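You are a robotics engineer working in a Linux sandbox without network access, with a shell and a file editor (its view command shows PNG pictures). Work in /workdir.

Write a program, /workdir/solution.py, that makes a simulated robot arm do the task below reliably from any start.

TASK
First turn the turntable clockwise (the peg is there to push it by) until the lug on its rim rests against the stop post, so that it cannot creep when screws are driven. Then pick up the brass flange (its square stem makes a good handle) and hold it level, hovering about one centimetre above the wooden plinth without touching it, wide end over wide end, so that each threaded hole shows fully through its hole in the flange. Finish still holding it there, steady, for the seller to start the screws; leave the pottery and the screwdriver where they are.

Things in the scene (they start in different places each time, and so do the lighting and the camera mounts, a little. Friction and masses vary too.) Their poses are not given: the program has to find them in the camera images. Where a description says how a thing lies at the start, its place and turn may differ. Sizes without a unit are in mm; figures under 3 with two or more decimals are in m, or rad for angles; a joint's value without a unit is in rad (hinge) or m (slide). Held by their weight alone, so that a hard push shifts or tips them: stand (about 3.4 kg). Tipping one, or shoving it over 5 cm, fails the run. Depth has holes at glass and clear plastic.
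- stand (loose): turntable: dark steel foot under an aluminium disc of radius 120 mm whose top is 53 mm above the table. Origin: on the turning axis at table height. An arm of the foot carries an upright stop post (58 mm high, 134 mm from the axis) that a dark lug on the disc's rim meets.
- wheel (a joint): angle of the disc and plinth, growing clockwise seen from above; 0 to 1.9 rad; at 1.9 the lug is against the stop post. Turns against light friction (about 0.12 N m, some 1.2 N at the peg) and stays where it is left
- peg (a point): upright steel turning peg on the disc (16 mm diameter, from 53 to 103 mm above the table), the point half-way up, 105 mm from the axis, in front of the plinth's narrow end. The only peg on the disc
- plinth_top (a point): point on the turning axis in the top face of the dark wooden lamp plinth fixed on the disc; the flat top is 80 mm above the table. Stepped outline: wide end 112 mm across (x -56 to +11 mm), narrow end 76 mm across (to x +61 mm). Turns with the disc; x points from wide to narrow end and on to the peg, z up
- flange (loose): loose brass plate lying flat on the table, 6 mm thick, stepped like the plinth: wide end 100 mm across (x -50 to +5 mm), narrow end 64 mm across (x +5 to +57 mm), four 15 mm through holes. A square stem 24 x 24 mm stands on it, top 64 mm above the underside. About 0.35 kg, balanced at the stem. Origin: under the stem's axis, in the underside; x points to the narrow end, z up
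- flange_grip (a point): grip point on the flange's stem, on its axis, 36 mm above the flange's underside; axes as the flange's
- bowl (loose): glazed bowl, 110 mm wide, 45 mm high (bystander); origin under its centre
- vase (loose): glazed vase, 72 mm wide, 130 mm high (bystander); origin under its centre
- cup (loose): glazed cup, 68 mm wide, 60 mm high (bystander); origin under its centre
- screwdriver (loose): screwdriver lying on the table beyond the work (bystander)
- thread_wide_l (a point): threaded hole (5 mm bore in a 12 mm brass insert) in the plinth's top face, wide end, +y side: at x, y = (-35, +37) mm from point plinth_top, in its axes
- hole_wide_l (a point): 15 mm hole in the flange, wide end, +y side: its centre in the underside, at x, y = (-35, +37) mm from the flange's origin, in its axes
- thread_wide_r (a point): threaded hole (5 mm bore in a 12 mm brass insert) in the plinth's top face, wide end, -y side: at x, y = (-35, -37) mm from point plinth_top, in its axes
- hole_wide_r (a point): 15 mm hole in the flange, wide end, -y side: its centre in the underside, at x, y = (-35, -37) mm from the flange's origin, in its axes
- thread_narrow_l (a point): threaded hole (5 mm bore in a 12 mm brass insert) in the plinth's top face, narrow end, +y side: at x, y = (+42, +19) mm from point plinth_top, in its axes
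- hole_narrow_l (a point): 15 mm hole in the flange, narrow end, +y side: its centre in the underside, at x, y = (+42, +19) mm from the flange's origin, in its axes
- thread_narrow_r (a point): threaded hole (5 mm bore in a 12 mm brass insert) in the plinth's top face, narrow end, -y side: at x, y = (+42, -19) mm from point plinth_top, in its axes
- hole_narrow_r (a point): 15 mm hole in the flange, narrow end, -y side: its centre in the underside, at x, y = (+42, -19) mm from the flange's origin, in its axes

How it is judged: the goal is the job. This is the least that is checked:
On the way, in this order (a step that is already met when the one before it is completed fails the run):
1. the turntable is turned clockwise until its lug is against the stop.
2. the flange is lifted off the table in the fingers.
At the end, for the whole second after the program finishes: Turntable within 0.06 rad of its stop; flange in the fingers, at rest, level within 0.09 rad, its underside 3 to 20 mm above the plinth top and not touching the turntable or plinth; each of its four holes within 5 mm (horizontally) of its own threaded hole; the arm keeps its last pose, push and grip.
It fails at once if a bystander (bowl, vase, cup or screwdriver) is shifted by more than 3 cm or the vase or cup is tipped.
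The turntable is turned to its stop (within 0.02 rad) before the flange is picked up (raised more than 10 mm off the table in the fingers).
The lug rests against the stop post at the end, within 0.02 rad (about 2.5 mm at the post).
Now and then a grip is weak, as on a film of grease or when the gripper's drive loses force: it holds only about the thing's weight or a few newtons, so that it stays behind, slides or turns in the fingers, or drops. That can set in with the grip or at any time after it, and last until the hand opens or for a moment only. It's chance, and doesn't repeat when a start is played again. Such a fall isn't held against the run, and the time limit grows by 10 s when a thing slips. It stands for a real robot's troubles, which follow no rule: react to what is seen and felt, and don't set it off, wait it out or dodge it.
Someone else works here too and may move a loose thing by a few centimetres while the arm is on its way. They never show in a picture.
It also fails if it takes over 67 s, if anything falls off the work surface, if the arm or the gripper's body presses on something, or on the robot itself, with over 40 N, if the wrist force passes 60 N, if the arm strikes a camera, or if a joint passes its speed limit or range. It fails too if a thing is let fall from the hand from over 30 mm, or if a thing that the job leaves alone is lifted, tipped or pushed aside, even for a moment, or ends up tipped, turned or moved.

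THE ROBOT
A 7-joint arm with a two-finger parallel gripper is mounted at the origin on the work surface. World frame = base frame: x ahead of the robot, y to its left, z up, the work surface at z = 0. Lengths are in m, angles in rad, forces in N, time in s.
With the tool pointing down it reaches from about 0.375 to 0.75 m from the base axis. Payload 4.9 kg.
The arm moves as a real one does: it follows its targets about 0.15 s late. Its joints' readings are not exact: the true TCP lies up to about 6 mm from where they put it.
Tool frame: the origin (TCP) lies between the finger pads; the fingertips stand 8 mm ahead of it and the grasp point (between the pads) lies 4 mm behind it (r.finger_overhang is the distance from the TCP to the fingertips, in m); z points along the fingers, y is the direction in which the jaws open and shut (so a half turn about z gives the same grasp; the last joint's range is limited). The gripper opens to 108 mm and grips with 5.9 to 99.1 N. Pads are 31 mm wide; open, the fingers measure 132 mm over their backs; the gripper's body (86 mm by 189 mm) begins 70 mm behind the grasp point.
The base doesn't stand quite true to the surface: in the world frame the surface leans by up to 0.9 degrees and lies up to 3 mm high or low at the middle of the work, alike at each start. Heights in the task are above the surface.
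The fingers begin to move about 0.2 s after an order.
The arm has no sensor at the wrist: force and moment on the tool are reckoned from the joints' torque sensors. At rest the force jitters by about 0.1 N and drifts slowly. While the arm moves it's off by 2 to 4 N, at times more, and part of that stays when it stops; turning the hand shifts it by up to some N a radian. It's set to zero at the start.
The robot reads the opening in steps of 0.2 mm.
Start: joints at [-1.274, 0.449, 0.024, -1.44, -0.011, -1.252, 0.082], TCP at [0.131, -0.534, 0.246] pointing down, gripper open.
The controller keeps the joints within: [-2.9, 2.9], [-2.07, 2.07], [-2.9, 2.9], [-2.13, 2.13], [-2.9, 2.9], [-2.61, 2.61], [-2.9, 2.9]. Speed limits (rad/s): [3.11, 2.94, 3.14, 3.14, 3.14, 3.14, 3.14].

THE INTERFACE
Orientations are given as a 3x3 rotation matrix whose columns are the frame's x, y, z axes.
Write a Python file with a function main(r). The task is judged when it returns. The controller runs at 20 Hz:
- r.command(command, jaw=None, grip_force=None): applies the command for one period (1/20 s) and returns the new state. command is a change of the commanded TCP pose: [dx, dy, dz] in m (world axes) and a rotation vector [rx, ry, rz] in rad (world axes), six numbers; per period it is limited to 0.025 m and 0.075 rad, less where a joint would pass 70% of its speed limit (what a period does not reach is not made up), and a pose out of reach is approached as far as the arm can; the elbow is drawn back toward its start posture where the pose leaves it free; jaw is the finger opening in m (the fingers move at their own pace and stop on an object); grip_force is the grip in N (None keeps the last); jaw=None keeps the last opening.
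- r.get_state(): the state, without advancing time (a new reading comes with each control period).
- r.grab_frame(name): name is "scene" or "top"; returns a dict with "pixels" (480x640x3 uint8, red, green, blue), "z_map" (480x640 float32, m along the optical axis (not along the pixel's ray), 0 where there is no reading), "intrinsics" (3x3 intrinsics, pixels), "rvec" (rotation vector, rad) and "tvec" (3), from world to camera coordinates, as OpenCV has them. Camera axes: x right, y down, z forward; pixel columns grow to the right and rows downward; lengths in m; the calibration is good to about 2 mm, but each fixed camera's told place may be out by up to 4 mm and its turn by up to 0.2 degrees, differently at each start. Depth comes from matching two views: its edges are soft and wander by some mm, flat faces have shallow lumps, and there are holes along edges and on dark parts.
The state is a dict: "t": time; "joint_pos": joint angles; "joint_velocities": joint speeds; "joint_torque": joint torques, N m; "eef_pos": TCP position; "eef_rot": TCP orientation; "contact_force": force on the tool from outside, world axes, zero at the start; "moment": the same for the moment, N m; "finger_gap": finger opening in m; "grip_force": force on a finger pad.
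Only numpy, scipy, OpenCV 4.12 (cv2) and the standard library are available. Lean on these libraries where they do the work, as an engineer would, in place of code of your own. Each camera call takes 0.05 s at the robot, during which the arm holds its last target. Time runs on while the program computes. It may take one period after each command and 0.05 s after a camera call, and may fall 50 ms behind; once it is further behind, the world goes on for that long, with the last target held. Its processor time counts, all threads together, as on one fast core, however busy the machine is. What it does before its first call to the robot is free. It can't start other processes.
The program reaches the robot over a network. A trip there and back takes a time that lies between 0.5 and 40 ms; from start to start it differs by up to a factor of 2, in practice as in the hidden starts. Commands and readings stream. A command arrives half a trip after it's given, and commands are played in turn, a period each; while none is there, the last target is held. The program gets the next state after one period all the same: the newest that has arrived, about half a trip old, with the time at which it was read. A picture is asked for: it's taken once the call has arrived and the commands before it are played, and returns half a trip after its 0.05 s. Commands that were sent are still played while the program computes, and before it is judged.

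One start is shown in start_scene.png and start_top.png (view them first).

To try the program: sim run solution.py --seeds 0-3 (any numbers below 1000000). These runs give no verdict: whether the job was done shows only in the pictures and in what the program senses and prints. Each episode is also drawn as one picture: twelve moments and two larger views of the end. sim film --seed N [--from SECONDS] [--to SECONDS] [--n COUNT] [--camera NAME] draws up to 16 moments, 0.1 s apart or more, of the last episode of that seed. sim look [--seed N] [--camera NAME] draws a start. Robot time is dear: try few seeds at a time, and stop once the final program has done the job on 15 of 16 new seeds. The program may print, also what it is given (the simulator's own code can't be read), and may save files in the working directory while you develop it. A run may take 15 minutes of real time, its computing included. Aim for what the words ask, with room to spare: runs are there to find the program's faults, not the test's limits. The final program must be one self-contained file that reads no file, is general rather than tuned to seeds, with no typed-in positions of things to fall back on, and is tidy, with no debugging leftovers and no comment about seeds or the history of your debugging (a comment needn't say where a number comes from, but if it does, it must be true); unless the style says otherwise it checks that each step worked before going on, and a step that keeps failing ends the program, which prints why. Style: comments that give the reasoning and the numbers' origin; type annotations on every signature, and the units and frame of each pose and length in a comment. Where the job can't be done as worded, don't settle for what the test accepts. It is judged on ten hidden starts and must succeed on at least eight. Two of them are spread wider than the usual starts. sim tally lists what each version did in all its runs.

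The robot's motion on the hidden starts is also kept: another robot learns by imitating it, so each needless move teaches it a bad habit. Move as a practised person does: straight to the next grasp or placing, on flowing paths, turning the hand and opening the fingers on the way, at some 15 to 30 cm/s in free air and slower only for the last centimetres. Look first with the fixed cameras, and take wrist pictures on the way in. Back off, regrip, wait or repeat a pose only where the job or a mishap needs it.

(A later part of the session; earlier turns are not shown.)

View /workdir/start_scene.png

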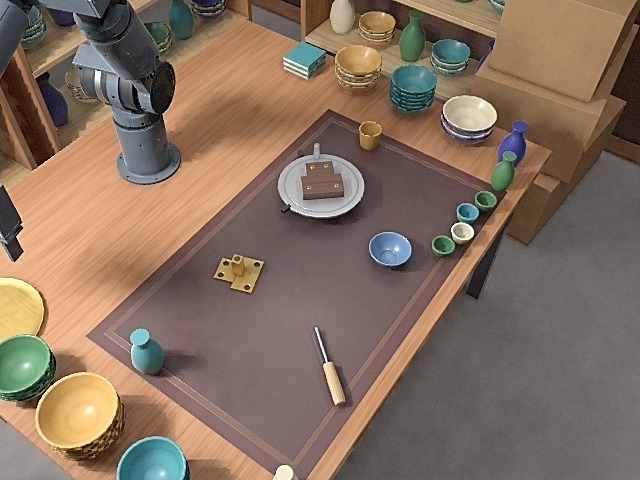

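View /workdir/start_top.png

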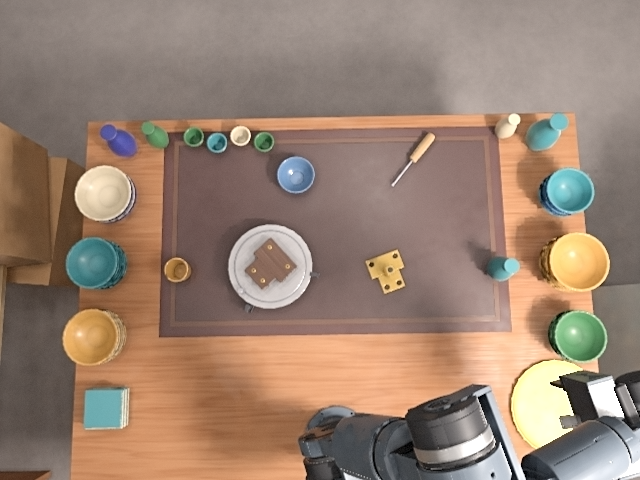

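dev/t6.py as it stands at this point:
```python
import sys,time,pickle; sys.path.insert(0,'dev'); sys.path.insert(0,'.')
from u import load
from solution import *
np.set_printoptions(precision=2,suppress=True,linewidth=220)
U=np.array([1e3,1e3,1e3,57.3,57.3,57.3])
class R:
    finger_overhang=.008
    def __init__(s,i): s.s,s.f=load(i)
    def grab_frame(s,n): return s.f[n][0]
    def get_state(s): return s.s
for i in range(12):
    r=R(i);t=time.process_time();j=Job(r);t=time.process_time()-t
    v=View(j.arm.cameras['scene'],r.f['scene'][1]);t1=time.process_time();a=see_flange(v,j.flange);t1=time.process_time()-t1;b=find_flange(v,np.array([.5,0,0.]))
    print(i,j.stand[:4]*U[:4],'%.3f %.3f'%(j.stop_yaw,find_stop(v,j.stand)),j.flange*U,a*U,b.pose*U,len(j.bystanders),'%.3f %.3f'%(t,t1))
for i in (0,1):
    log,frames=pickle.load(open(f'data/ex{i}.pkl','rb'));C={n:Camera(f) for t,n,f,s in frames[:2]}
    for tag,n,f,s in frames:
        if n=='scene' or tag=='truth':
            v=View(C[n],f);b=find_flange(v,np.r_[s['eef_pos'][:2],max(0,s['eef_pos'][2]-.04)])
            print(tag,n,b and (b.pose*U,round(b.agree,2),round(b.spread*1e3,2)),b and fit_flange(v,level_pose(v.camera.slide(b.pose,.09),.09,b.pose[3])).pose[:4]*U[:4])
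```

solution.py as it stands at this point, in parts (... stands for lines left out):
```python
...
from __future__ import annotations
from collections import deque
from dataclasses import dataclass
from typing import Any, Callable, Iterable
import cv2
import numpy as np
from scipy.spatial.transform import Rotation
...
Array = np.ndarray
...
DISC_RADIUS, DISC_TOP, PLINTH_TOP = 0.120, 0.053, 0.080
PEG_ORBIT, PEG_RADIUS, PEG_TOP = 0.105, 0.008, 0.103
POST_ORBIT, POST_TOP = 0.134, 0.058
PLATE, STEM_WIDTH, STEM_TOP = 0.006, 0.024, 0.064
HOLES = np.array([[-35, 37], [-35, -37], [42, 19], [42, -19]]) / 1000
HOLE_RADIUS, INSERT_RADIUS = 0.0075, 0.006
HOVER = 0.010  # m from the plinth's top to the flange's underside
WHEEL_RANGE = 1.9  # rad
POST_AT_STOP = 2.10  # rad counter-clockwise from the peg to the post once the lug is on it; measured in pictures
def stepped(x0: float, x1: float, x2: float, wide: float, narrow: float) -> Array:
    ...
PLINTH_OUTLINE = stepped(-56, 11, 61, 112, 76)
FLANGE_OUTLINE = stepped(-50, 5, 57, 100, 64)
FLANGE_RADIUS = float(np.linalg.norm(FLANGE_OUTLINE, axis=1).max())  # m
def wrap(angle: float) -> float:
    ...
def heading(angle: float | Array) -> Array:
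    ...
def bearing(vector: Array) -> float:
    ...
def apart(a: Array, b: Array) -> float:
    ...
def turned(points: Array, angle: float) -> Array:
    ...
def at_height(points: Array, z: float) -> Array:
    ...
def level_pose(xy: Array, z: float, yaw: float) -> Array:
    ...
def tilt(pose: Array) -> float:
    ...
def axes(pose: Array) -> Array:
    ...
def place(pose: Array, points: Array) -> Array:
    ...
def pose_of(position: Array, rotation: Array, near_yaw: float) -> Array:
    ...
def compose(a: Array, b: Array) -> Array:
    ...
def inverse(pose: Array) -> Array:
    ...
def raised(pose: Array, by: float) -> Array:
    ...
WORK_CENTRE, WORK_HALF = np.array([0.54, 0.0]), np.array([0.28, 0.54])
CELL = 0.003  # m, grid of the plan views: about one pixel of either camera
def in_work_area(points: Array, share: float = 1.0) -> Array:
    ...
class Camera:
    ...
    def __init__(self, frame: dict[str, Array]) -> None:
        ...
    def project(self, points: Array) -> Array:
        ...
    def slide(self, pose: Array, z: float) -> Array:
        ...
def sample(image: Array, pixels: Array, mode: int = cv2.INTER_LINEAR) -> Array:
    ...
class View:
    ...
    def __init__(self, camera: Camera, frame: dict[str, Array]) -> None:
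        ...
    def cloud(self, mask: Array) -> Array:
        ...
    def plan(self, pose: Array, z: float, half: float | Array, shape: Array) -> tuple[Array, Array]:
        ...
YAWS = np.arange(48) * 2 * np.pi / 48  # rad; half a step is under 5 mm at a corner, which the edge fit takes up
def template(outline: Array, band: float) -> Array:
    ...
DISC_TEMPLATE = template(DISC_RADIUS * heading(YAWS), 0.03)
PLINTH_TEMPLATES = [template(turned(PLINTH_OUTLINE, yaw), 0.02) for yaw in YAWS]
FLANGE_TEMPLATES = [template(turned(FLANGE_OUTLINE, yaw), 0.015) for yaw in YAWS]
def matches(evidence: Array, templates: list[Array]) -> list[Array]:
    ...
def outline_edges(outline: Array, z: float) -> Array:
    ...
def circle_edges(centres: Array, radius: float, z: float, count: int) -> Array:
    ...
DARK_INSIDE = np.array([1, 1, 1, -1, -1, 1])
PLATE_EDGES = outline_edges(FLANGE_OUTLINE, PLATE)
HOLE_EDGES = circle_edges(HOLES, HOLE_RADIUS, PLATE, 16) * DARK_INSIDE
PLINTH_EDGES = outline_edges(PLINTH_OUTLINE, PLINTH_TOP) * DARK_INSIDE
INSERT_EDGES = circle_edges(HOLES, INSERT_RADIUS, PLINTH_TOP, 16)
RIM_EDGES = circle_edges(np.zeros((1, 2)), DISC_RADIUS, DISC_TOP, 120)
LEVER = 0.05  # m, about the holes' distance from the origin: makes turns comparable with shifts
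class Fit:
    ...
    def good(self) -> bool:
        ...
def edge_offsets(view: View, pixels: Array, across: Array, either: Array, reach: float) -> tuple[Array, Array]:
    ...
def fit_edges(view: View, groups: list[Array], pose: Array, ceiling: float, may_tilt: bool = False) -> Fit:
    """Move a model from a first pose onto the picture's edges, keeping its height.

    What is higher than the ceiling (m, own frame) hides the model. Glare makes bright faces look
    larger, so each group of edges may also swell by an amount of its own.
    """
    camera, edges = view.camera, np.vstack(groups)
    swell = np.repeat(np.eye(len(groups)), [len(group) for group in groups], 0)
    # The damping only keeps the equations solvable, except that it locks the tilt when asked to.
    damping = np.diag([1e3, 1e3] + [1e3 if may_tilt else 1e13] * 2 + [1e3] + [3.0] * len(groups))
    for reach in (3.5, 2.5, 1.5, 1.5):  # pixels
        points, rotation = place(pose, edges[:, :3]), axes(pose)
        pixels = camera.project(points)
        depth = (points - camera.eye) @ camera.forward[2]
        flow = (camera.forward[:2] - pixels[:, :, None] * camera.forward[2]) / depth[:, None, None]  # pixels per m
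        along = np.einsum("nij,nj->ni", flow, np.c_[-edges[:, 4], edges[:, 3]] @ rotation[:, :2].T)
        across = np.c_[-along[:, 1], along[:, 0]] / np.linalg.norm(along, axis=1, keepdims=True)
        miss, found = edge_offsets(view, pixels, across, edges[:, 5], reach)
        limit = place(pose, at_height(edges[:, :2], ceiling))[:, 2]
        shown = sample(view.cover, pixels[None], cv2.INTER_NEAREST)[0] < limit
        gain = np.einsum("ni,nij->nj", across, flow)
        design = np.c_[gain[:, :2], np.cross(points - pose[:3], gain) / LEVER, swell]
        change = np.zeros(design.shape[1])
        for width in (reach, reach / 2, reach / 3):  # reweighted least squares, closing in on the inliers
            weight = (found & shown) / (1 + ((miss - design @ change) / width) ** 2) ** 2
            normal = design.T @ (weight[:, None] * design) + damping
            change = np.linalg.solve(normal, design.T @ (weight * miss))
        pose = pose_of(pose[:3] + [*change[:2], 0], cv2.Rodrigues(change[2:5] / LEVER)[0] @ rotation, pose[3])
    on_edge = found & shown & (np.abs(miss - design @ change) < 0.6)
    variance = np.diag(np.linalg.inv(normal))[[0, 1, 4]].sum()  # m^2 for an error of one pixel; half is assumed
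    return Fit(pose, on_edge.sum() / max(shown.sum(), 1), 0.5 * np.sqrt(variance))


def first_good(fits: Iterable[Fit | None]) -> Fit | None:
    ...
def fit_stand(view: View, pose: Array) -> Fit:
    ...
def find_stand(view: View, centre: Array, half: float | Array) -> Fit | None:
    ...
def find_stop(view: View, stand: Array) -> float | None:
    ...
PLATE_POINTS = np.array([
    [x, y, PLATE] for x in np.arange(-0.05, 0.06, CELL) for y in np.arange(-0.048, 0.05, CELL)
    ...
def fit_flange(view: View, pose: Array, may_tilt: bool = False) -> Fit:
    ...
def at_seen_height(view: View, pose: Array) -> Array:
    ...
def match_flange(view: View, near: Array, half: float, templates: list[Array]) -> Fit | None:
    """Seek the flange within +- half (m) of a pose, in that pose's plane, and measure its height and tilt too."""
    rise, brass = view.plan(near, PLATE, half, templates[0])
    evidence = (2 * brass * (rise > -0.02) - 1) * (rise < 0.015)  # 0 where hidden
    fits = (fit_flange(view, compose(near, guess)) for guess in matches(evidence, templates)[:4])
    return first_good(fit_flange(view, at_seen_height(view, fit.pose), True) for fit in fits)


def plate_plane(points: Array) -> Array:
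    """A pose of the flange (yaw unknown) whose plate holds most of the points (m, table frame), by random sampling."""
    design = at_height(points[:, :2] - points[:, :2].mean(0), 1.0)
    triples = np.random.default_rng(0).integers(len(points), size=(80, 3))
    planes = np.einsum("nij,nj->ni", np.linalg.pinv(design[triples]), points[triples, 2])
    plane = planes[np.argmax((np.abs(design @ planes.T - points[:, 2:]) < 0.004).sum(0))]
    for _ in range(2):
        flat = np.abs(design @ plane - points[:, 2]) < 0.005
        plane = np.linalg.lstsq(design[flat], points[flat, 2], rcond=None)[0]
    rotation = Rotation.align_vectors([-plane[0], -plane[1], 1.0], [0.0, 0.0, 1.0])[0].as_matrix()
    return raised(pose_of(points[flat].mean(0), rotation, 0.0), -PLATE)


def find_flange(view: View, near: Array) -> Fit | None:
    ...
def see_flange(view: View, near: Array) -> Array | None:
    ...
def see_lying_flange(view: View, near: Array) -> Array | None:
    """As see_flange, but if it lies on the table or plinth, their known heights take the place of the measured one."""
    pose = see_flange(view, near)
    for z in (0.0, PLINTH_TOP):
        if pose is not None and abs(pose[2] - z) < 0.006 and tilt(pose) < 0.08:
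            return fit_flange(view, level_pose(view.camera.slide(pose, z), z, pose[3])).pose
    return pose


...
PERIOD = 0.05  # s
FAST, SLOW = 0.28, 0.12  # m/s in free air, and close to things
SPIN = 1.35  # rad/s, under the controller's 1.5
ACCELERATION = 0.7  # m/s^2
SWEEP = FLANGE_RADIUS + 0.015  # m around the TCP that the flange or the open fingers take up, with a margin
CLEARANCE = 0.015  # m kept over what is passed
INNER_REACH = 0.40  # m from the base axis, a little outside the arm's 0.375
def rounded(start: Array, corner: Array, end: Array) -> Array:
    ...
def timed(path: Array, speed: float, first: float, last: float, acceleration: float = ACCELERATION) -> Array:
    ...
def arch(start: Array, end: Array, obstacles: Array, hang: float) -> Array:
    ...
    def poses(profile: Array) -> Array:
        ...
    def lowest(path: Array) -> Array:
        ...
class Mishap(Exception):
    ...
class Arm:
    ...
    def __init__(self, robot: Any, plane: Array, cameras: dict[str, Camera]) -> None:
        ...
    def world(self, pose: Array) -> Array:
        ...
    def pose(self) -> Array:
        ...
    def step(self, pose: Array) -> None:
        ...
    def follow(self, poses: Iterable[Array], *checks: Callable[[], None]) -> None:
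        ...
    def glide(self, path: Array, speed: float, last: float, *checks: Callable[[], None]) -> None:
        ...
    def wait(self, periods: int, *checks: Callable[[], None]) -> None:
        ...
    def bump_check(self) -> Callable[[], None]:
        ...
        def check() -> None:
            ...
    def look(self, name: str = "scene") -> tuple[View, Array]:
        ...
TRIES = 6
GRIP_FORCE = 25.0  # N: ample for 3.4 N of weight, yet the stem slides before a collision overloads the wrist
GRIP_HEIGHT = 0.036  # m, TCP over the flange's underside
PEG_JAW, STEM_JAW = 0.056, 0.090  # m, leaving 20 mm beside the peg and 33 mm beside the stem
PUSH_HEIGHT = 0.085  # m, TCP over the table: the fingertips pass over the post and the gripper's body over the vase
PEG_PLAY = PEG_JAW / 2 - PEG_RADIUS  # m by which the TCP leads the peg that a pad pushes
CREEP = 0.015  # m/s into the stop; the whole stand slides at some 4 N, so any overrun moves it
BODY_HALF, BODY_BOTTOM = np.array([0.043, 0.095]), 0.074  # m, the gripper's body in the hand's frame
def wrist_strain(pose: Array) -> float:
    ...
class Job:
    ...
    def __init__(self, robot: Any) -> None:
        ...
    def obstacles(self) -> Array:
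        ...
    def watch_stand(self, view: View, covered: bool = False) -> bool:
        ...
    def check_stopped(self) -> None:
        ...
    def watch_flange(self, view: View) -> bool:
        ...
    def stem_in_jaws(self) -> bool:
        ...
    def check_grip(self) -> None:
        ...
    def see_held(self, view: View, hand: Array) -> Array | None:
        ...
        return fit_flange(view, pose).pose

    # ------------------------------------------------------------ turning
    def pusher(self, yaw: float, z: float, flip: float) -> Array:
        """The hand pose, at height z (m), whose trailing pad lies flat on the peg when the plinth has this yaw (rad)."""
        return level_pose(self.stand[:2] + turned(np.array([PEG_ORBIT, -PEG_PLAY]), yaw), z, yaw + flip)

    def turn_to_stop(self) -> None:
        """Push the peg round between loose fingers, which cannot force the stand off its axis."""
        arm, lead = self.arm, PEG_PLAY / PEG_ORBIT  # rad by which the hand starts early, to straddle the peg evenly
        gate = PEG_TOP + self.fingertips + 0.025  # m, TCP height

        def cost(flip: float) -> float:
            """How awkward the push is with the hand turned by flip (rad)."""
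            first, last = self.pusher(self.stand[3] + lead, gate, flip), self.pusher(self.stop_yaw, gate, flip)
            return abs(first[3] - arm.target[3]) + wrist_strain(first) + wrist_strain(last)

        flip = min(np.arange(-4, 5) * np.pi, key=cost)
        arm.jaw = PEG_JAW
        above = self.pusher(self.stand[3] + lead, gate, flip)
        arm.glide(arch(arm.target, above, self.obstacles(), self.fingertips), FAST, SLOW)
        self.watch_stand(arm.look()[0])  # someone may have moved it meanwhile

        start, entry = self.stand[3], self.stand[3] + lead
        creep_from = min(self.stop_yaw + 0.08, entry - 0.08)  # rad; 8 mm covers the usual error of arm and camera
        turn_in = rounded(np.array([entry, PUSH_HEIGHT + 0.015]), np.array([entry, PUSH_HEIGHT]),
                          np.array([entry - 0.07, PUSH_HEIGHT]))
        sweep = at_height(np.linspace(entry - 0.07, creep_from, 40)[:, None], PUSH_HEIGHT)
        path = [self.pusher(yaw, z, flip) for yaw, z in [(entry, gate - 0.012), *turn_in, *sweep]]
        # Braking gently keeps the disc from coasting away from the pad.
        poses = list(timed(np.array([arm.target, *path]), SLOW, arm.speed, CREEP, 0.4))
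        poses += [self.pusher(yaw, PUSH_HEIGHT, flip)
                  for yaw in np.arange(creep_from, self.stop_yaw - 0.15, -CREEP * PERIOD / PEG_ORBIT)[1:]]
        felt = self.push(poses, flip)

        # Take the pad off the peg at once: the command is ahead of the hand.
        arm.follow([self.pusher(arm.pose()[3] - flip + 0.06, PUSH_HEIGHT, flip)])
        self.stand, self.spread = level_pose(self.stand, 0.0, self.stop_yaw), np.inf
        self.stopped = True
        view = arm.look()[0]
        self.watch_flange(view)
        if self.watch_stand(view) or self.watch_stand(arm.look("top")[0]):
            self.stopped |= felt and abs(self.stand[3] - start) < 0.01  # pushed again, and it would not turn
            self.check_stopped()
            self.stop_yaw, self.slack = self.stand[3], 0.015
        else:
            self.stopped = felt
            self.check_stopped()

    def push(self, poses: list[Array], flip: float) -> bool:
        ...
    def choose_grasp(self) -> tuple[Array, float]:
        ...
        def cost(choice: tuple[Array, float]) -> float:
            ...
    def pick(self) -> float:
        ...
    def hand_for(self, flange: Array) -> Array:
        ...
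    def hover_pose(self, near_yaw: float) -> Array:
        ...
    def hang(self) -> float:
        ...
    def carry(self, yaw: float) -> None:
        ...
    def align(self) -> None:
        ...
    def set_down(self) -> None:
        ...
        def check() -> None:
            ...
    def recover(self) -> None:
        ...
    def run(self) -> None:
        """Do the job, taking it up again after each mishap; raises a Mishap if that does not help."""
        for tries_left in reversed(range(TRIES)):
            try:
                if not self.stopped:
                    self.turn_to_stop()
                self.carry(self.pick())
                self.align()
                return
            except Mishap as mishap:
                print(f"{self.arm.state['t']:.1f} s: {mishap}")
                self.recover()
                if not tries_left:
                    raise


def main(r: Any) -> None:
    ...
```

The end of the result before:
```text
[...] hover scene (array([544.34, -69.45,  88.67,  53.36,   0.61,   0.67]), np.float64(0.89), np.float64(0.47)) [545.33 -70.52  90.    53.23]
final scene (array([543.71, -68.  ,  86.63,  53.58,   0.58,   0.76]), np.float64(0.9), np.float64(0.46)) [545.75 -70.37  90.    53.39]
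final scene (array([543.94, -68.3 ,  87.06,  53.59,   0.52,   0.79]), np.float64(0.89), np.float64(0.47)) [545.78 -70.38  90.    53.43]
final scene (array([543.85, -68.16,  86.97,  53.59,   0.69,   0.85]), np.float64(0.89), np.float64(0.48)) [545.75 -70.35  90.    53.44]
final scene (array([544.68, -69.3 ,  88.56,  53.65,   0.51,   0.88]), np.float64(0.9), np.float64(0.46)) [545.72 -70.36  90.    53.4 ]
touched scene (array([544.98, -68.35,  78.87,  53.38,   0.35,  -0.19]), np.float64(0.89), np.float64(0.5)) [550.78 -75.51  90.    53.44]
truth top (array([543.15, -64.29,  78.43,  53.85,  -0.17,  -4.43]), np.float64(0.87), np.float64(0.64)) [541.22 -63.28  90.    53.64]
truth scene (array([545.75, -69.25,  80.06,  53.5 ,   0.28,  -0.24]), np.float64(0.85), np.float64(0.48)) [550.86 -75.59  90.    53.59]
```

```bash
cd /workdir; python3 - <<'E'
s=open('solution.py').read()
old=s[s.index("    fits = (fit_flange(view, compose(near, guess))"):s.index("def plate_plane")]
new='''    # Tilt shows as foreshortening, so only from the side; where glare leaves too few edges, it is kept as it was.
    oblique = apart(view.camera.eye, near) > 0.4 * view.camera.eye[2]
    for guess in matches(evidence, templates)[:4]:
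        pose = at_seen_height(view, fit_flange(view, compose(near, guess)).pose)
        fit = first_good(fit_flange(view, pose, may_tilt) for may_tilt in ([True, False] if oblique else [False]))
        if fit:
            return fit
    return None


'''
s=s.replace(old,new).replace("tilt(pose) < 0.08:","tilt(pose) < 0.1:")
s=s.replace("[3.0] * len(groups))","[8.0] * len(groups))").replace("# The damping only keeps the equations solvable, except that it locks the tilt when asked to.","# The damping keeps the equations solvable and the swelling to a fraction of a pixel, and can lock the tilt.")
open('solution.py','w').write(s)
E
python3 dev/t6.py | cut -c1-200 | sed -n '1,12p;21,32p'
cat > dev/harness.py <<'E'

# ---------------- development harness
import pickle as _pk, sys as _sys, traceback as _tb
TRUTH=%TRUTH%
class Proxy:
    def __init__(s,r): s.r=r;s.finger_overhang=r.finger_overhang;s.log=[];s.frames=[];s.job=None
    def who(s):
        f=_sys._getframe(2)
        while f and f.f_code.co_name not in('turn_to_stop','push','pick','carry','align','set_down','recover','__init__','truth'): f=f.f_back
        return f.f_code.co_name if f else '?'
    def command(s,c,j=None,g=None):
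        st=s.r.command(c,j,g);s.log.append((s.who(),np.array(c),j,st));return st
    def get_state(s): return s.r.get_state()
    def grab_frame(s,n):
        f=s.r.grab_frame(n);s.frames.append((s.who(),n,f,s.r.get_state()));return f
def truth(j,p):
    a=j.arm;U=np.array([1e3,1e3,1e3,57.3]);np.set_printoptions(precision=2,suppress=True)
    a.wait(20);print('after 1 s: gap',a.state['finger_gap'],'grip',a.state['grip_force'])
    if not TRUTH: return
    z0=a.pose()[2];fs=[]
    for i in range(90):
        a.step(a.target-[0,0,.0008 if i<6 else .0003,0,0,0]);fs.append(a.state['contact_force'][2])
        if i>8 and fs[-1]-np.median(fs[-12:])>5: break
    gap=z0-a.pose()[2];a.step(a.pose());a.jaw=.07;a.wait(14)
    sw=-.8 if a.target[1]<0 else .8
    a.glide(rounded(a.target,a.target+[0,0,.1,0,0,0],a.target+[0,0,.1,0,0,0]),FAST,.1)
    a.glide(arch(a.target,level_pose(turned(a.target[:2],sw*.7),.25,a.target[3]+sw*.7),j.obstacles(),.01),FAST,0);a.wait(3)
    v=a.look('top')[0];a.look()
    f=fit_flange(v,level_pose(j.stand,.08,j.stand[3]));st=fit_stand(v,j.stand)
    H=at_height(HOLES,0.)
    print('TRUTH gap %.1f'%(gap*1e3),'d',(f.pose-j.stand)[[0,1,3]]*U[[0,1,3]],'worst %.1f'%(1e3*np.linalg.norm((place(f.pose,H)-place(j.stand,H))[:,:2],axis=1).max()),'stand top',(st.pose-j.stand)[[0,1,3]]*U[[0,1,3]],'agree %.2f'%f.agree)
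_see=Job.see_held
def _see2(s,v,h):
    e=compose(h,s.hold);q=see_flange(v,e)
    print('  held t=%.1f'%s.arm.state['t'],None if q is None else np.round(np.r_[(q-e)[:3]*1e3,np.degrees([wrap(q[3]-e[3]),*(q-e)[4:]])],1))
    return _see(s,v,h)
if TRUTH: Job.see_held=_see2
def main(r):
    p=Proxy(r);j=None
    try:
        j=Job(p);s0=j.stand.copy();y0=j.stop_yaw;f0=j.flange.copy()
        j.run()
        print('DONE t=%.1f'%j.arm.state['t'],'stand',np.round(s0[[0,1,3]],3),'shift',np.round((j.stand-s0)[:2]*1e3,1),'stop-pred %.3f'%(j.stand[3]-y0),'flange moved',np.round((j.flange-f0)[:2]*1e3,1))
        truth(j,p)
    except Mishap as m: print('GIVE UP',m)
    except Exception: print(_tb.format_exc())
    k=int(abs(p.frames[0][2]['tvec'][0])*1e7);_pk.dump((p.log,p.frames),open('data/k%d.pkl'%k,'wb'));print('KEY',k)
E
cat > dev/go.sh <<'E'
#!/bin/bash
# usage: go.sh seeds truth(0/1) [extra file]
cd /workdir; (cat solution.py; sed "s/%TRUTH%/$2/" dev/harness.py; [ -n "$3" ] && cat $3) > dev/run.py
sim run dev/run.py --seeds $1 > /tmp/o; cat /tmp/o | grep -v KEY
python3 - <<'P'
import re,os
for blk in re.split(r'(?m)^(?=seed \d+:)',open('/tmp/o').read()):
    m=re.match(r'seed (\d+):.*?KEY (\d+)',blk,re.S)
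    if m: os.rename(f'data/k{m[2]}.pkl',f'data/r{m[1]}.pkl')
P
E
chmod +x dev/go.sh; dev/go.sh 2-5 1
```

```text
0 [551.41 105.19   0.    98.97] 0.328 0.314 [ 522.   -218.75    0.    119.17    0.     -0.  ] [ 520.14 -218.7    -2.49  119.29   -0.5     0.44] [ 520.44 -218.99   -1.88  119.28   -0.53    0.4 ] 410 0.
1 [541.41 -65.12   0.   122.22] 1.069 1.073 [443.28 227.01   0.   111.17  -0.    -0.  ] [442.66 228.31  -2.92 111.15  -0.51  -0.09] [442.53 228.52  -3.2  111.14  -0.54  -0.17] 533 0.219 0.023
2 [499.62 156.79   0.    71.57] 0.383 0.405 [586.23 -57.67   0.    17.16  -0.     0.  ] [585.21 -55.78  -1.94  17.02   0.26  -0.04] [585.14 -55.7   -2.11  17.02   0.26  -0.05] 392 0.105 0.007
3 [ 581.96 -196.49    0.    113.48] 0.757 0.766 [613.76  77.12   0.     8.09   0.     0.  ] [612.    79.09  -2.85   8.45  -0.53   0.25] [611.93  79.2   -3.02   8.48  -0.53   0.27] 502 0.108 0.006
4 [562.43 206.93   0.    95.84] 0.384 0.390 [ 555.07 -219.06    0.    122.34    0.      0.  ] [ 557.53 -216.71   -0.82  123.     -0.92   -0.08] [ 557.59 -216.76   -0.7   123.     -0.92   -0.09] 464 0.
5 [ 424.12 -217.54    0.     83.61] 0.506 0.543 [436.79 185.31   0.   296.65   0.    -0.  ] [433.46 184.17  -3.06 296.84  -0.88   0.23] [433.37 184.31  -3.23 296.85  -0.88   0.2 ] 403 0.105 0.006
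6 [526.27 162.62   0.   106.48] 0.618 0.596 [ 531.13 -173.6     0.    130.11    0.      0.  ] [ 530.35 -172.42   -2.31  130.02   -0.28   -0.23] [ 530.37 -172.44   -2.28  130.01   -0.3    -0.23] 506 0.
7 [ 558.41 -209.56    0.    101.01] 0.476 0.490 [473.01  68.1    0.   299.93   0.    -0.  ] [471.32  72.26  -3.41 299.85   0.13   0.01] [471.56  71.96  -2.94 299.86   0.07   0.03] 500 0.119 0.007
8 [516.61 250.44   0.   146.07] 0.957 0.949 [ 521.86 -267.24    0.    301.09    0.      0.  ] [ 522.11 -268.28   -1.17  301.14   -0.26    0.3 ] [ 522.24 -268.39   -0.93  301.13   -0.26    0.29] 403 0.
9 [ 445.54 -223.39    0.    103.69] 0.905 0.924 [550.56 217.39   0.   331.59   0.     0.  ] [550.21 216.82  -0.03 331.19   0.03  -1.13] [550.2  216.81  -0.04 331.17   0.06  -1.14] 401 0.246 0.025
10 [510.42 116.58   0.   108.8 ] 0.413 0.415 [ 464.56 -278.51    0.    282.72    0.     -0.  ] [ 465.45 -278.79   -0.46  283.37   -0.97    0.96] [ 465.34 -278.68   -0.68  283.4    -1.02    0.99] 438 0
11 [487.88  78.25   0.    87.86] 0.335 0.327 [ 444.54 -226.03    0.     96.11    0.     -0.  ] [ 444.29 -226.04   -0.93   96.41   -0.43    0.16] [ 444.39 -226.1    -0.76   96.36   -0.43    0.09] 529 0
gate3 scene (array([544.75,  99.86, 106.37,   8.63,   4.19,   1.88]), np.float64(0.65), np.float64(0.57)) [537.97 109.76  90.     9.02]
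hover scene None None
hover scene (array([550.8 , 100.76,  91.16,   8.1 ,   1.64,   0.79]), np.float64(0.73), np.float64(0.52)) [550.49 100.82  90.     8.3 ]
hover scene (array([549.76, 101.32,  90.08,   6.75,   3.16,   0.16]), np.float64(0.75), np.float64(0.54)) [549.83  99.93  90.     7.88]
final scene (array([548.71, 101.35,  89.32,   9.65,   1.65,   4.08]), np.float64(0.71), np.float64(0.55)) [550.33 100.    90.     7.95]
final scene (array([549.25, 101.75,  89.68,   8.35,   3.  ,   2.3 ]), np.float64(0.7), np.float64(0.55)) [550.29 100.02  90.     8.06]
final scene (array([549.69, 102.43,  90.58,   7.01,   5.9 ,   1.93]), np.float64(0.7), np.float64(0.59)) [550.28 100.01  90.     7.96]
final scene (array([549.07, 102.66,  90.69,   7.79,   6.17,   3.28]), np.float64(0.67), np.float64(0.61)) [550.39 100.04  90.     7.88]
touched scene (array([550.11,  98.44,  82.67,   8.73,  -0.83,   1.25]), np.float64(0.86), np.float64(0.94)) [553.79  93.55  90.     7.78]
truth top (array([556.96,  99.61,  78.07,   7.7 ,  -0.02,   1.31]), np.float64(0.92), np.float64(0.3)) [555.53  98.91  90.     7.65]
truth scene (array([548.12, 101.14,  79.16,   8.6 ,  -0.93,   1.59]), np.float64(0.83), np.float64(0.58)) [553.78  93.55  90.     7.52]
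start scene (array([443.95, 225.74,  -2.69, 111.08,  -0.49,  -0.21]), np.float64(0.97), np.float64(0.51)) [495.43 149.91  90.   110.94]
seed 2: stopped at 26.68 s: the program stopped with an error, or used up its computing time (26.68 s, 0.43 s of it while the program computed)
  peaks (forces smoothed over 0.04 s; joint_speed as a share of its limit): {'wrist_N': 5.14, 'joint_speed': 0.47}; upsets: ['flange was moved 19 mm at 7.3 s']
  printed:
    Traceback (most recent call last):
      File "/workdir/dev/run.py", line 1024, in main
    OSError: [Errno 27] File too large
      held t=9.9 [-1.6  1.5 -1.7 -0.   0.8  0.4]
      held t=11.4 [-1.3  4.3 -3.8 -0.3  2.8  1.3]
      held t=12.0 [ 2.2 -1.  -2.5 -1.1  3.  -2.1]
    12.0 s: the flange has slipped in the fingers
      held t=14.4 [ 0.   3.5 -3.3 -1.7  5.3  0.2]
    14.4 s: the flange has slipped in the fingers
      held t=17.0 [-1.7  8.8 -2.7 -3.7 15.   3.2]
    17.0 s: the flange has slipped in the fingers
      held t=19.6 None
      held t=19.9 [-0.1  2.8 -1.2  0.   0.   0. ]
      held t=20.6 [ 0.4  3.1 -3.5 -2.   4.8 -1. ]
    20.6 s: the flange has slipped in the fingers
      held t=22.9 [-1.3  8.6 -2.2 -4.1 14.4  2.1]
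    22.9 s: the flange has slipped in the fingers
      held t=25.6 [-2.6 10.2 -3.9 -4.  14.1  2.2]
    25.6 s: the flange has slipped in the fingers
    GIVE UP the flange has slipped in the fingers
seed 3: stopped at 25.71 s: the program stopped with an error, or used up its computing time (25.71 s, 0.69 s of it while the program computed)
  peaks (forces smoothed over 0.04 s; joint_speed as a share of its limit): {'wrist_N': 5.23, 'joint_speed': 0.32}; upsets: ['flange was moved 25 mm at 2.5 s']
  printed:
    Traceback (most recent call last):
      File "/workdir/dev/run.py", line 1024, in main
    OSError: [Errno 27] File too large
      held t=8.8 [-4.6  2.8 -4.2  0.6  0.2  0.6]
      held t=10.4 [-9.2 -0.7 -5.2 -0.5  3.6  1.1]
    10.4 s: the flange has slipped in the fingers
      held t=13.3 [-4.3 -2.2 -3.   0.1  5.2 -0.6]
    13.3 s: the flange has slipped in the fingers
      held t=15.9 None
      held t=16.1 None
      held t=17.0 [-5.2 -2.7 -3.4  0.4  3.8  1.4]
    17.0 s: the flange has slipped in the fingers
      held t=19.4 [-5.4 -2.  -2.7 -0.2  4.   1.8]
    19.4 s: the flange has slipped in the fingers
      held t=22.0 [-4.9 -2.3 -1.8  0.   4.5  1.2]
    22.0 s: the flange has slipped in the fingers
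      held t=24.5 [-5.4 -1.5 -3.3  0.1  4.9  1.2]
    24.5 s: the flange has slipped in the fingers
    GIVE UP the flange has slipped in the fingers
seed 4: stopped at 30.03 s: the program stopped with an error, or used up its computing time (30.03 s, 0.38 s of it while the program computed)
  peaks (forces smoothed over 0.04 s; joint_speed as a share of its limit): {'wrist_N': 9.58, 'joint_speed': 0.46}
  printed:
    Traceback (most recent call last):
      File "/workdir/dev/run.py", line 1024, in main
    OSError: [Errno 27] File too large
      held t=11.2 [-0.6  0.8 -0.9  0.3 -0.7  0.3]
      held t=13.3 [-1.8 -7.9 -4.7 -0.3  0.3  0.5]
      held t=14.1 [  0.4 -13.4  -1.5  -1.5   4.   -0.4]
    14.1 s: the flange has slipped in the fingers
      held t=17.8 [-5.1  0.3 -0.8 -0.8  4.5  1.7]
    17.8 s: the flange has slipped in the fingers
      held t=20.7 [-5.2  0.5 -2.  -0.7  5.8  3.3]
    20.7 s: the flange has slipped in the fingers
      held t=23.4 [-5.7  0.9 -3.6 -0.5  4.6  1.6]
    23.4 s: the flange has slipped in the fingers
      held t=26.2 [-5.  -0.7 -2.4 -0.4  5.1  1.8]
    26.2 s: the flange has slipped in the fingers
      held t=28.8 [-5.5 -1.  -1.6  0.3  3.7  2.5]
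    28.8 s: the flange has slipped in the fingers
    GIVE UP the flange has slipped in the fingers
seed 5: ran (20.21 s, 0.17 s of it while the program computed)
  peaks (forces smoothed over 0.04 s; joint_speed as a share of its limit): {'wrist_N': 10.24, 'joint_speed': 0.52}
  printed:
      held t=8.6 [-6.5 -0.5 -1.9  0.8 -1.   0.3]
      held t=10.7 [-13.7  -7.2  -4.9   1.4   0.    2.5]
      held t=11.4 [-11.3  -9.   -2.6   1.2  -0.    0. ]
      held t=11.5 [-10.9  -9.1  -1.7   1.    0.7   0.6]
      held t=12.0 [-12.1  -8.   -2.9   0.7   0.7   2.2]
      held t=12.2 [-11.9  -8.2  -2.7   0.9   0.1   1.7]
      held t=12.6 [-11.8  -7.9  -4.    0.1   1.9   1.2]
      held t=12.8 [-10.3  -9.3  -1.4   0.5   1.6   0.7]
      held t=13.2 [-11.2  -8.8  -2.1   0.5   1.3   1.2]
      held t=13.4 [-11.   -8.4  -2.8  -0.1   2.3   0.2]
    holding the flange 9.2 mm over the plinth, worst hole seen 0.7 mm off
    DONE t=13.4 stand [ 0.424 -0.218  1.459] shift [ 0.3 -0.1] stop-pred 0.017 flange moved [-1.7 -3.2]
    after 1 s: gap 0.023865 grip 24.991338551044464
    TRUTH gap 9.6 d [-0.92  1.28 -0.39] worst 1.9 stand top [ 0.   -0.35 -0.35] agree 0.97
seed 2 drawn, picture: /workdir/pics/film_18_2.png
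seed 3 drawn, picture: /workdir/pics/film_18_3.png
seed 4 drawn, picture: /workdir/pics/film_18_4.png
seed 5 drawn, picture: /workdir/pics/film_18_5.png
4 run
```

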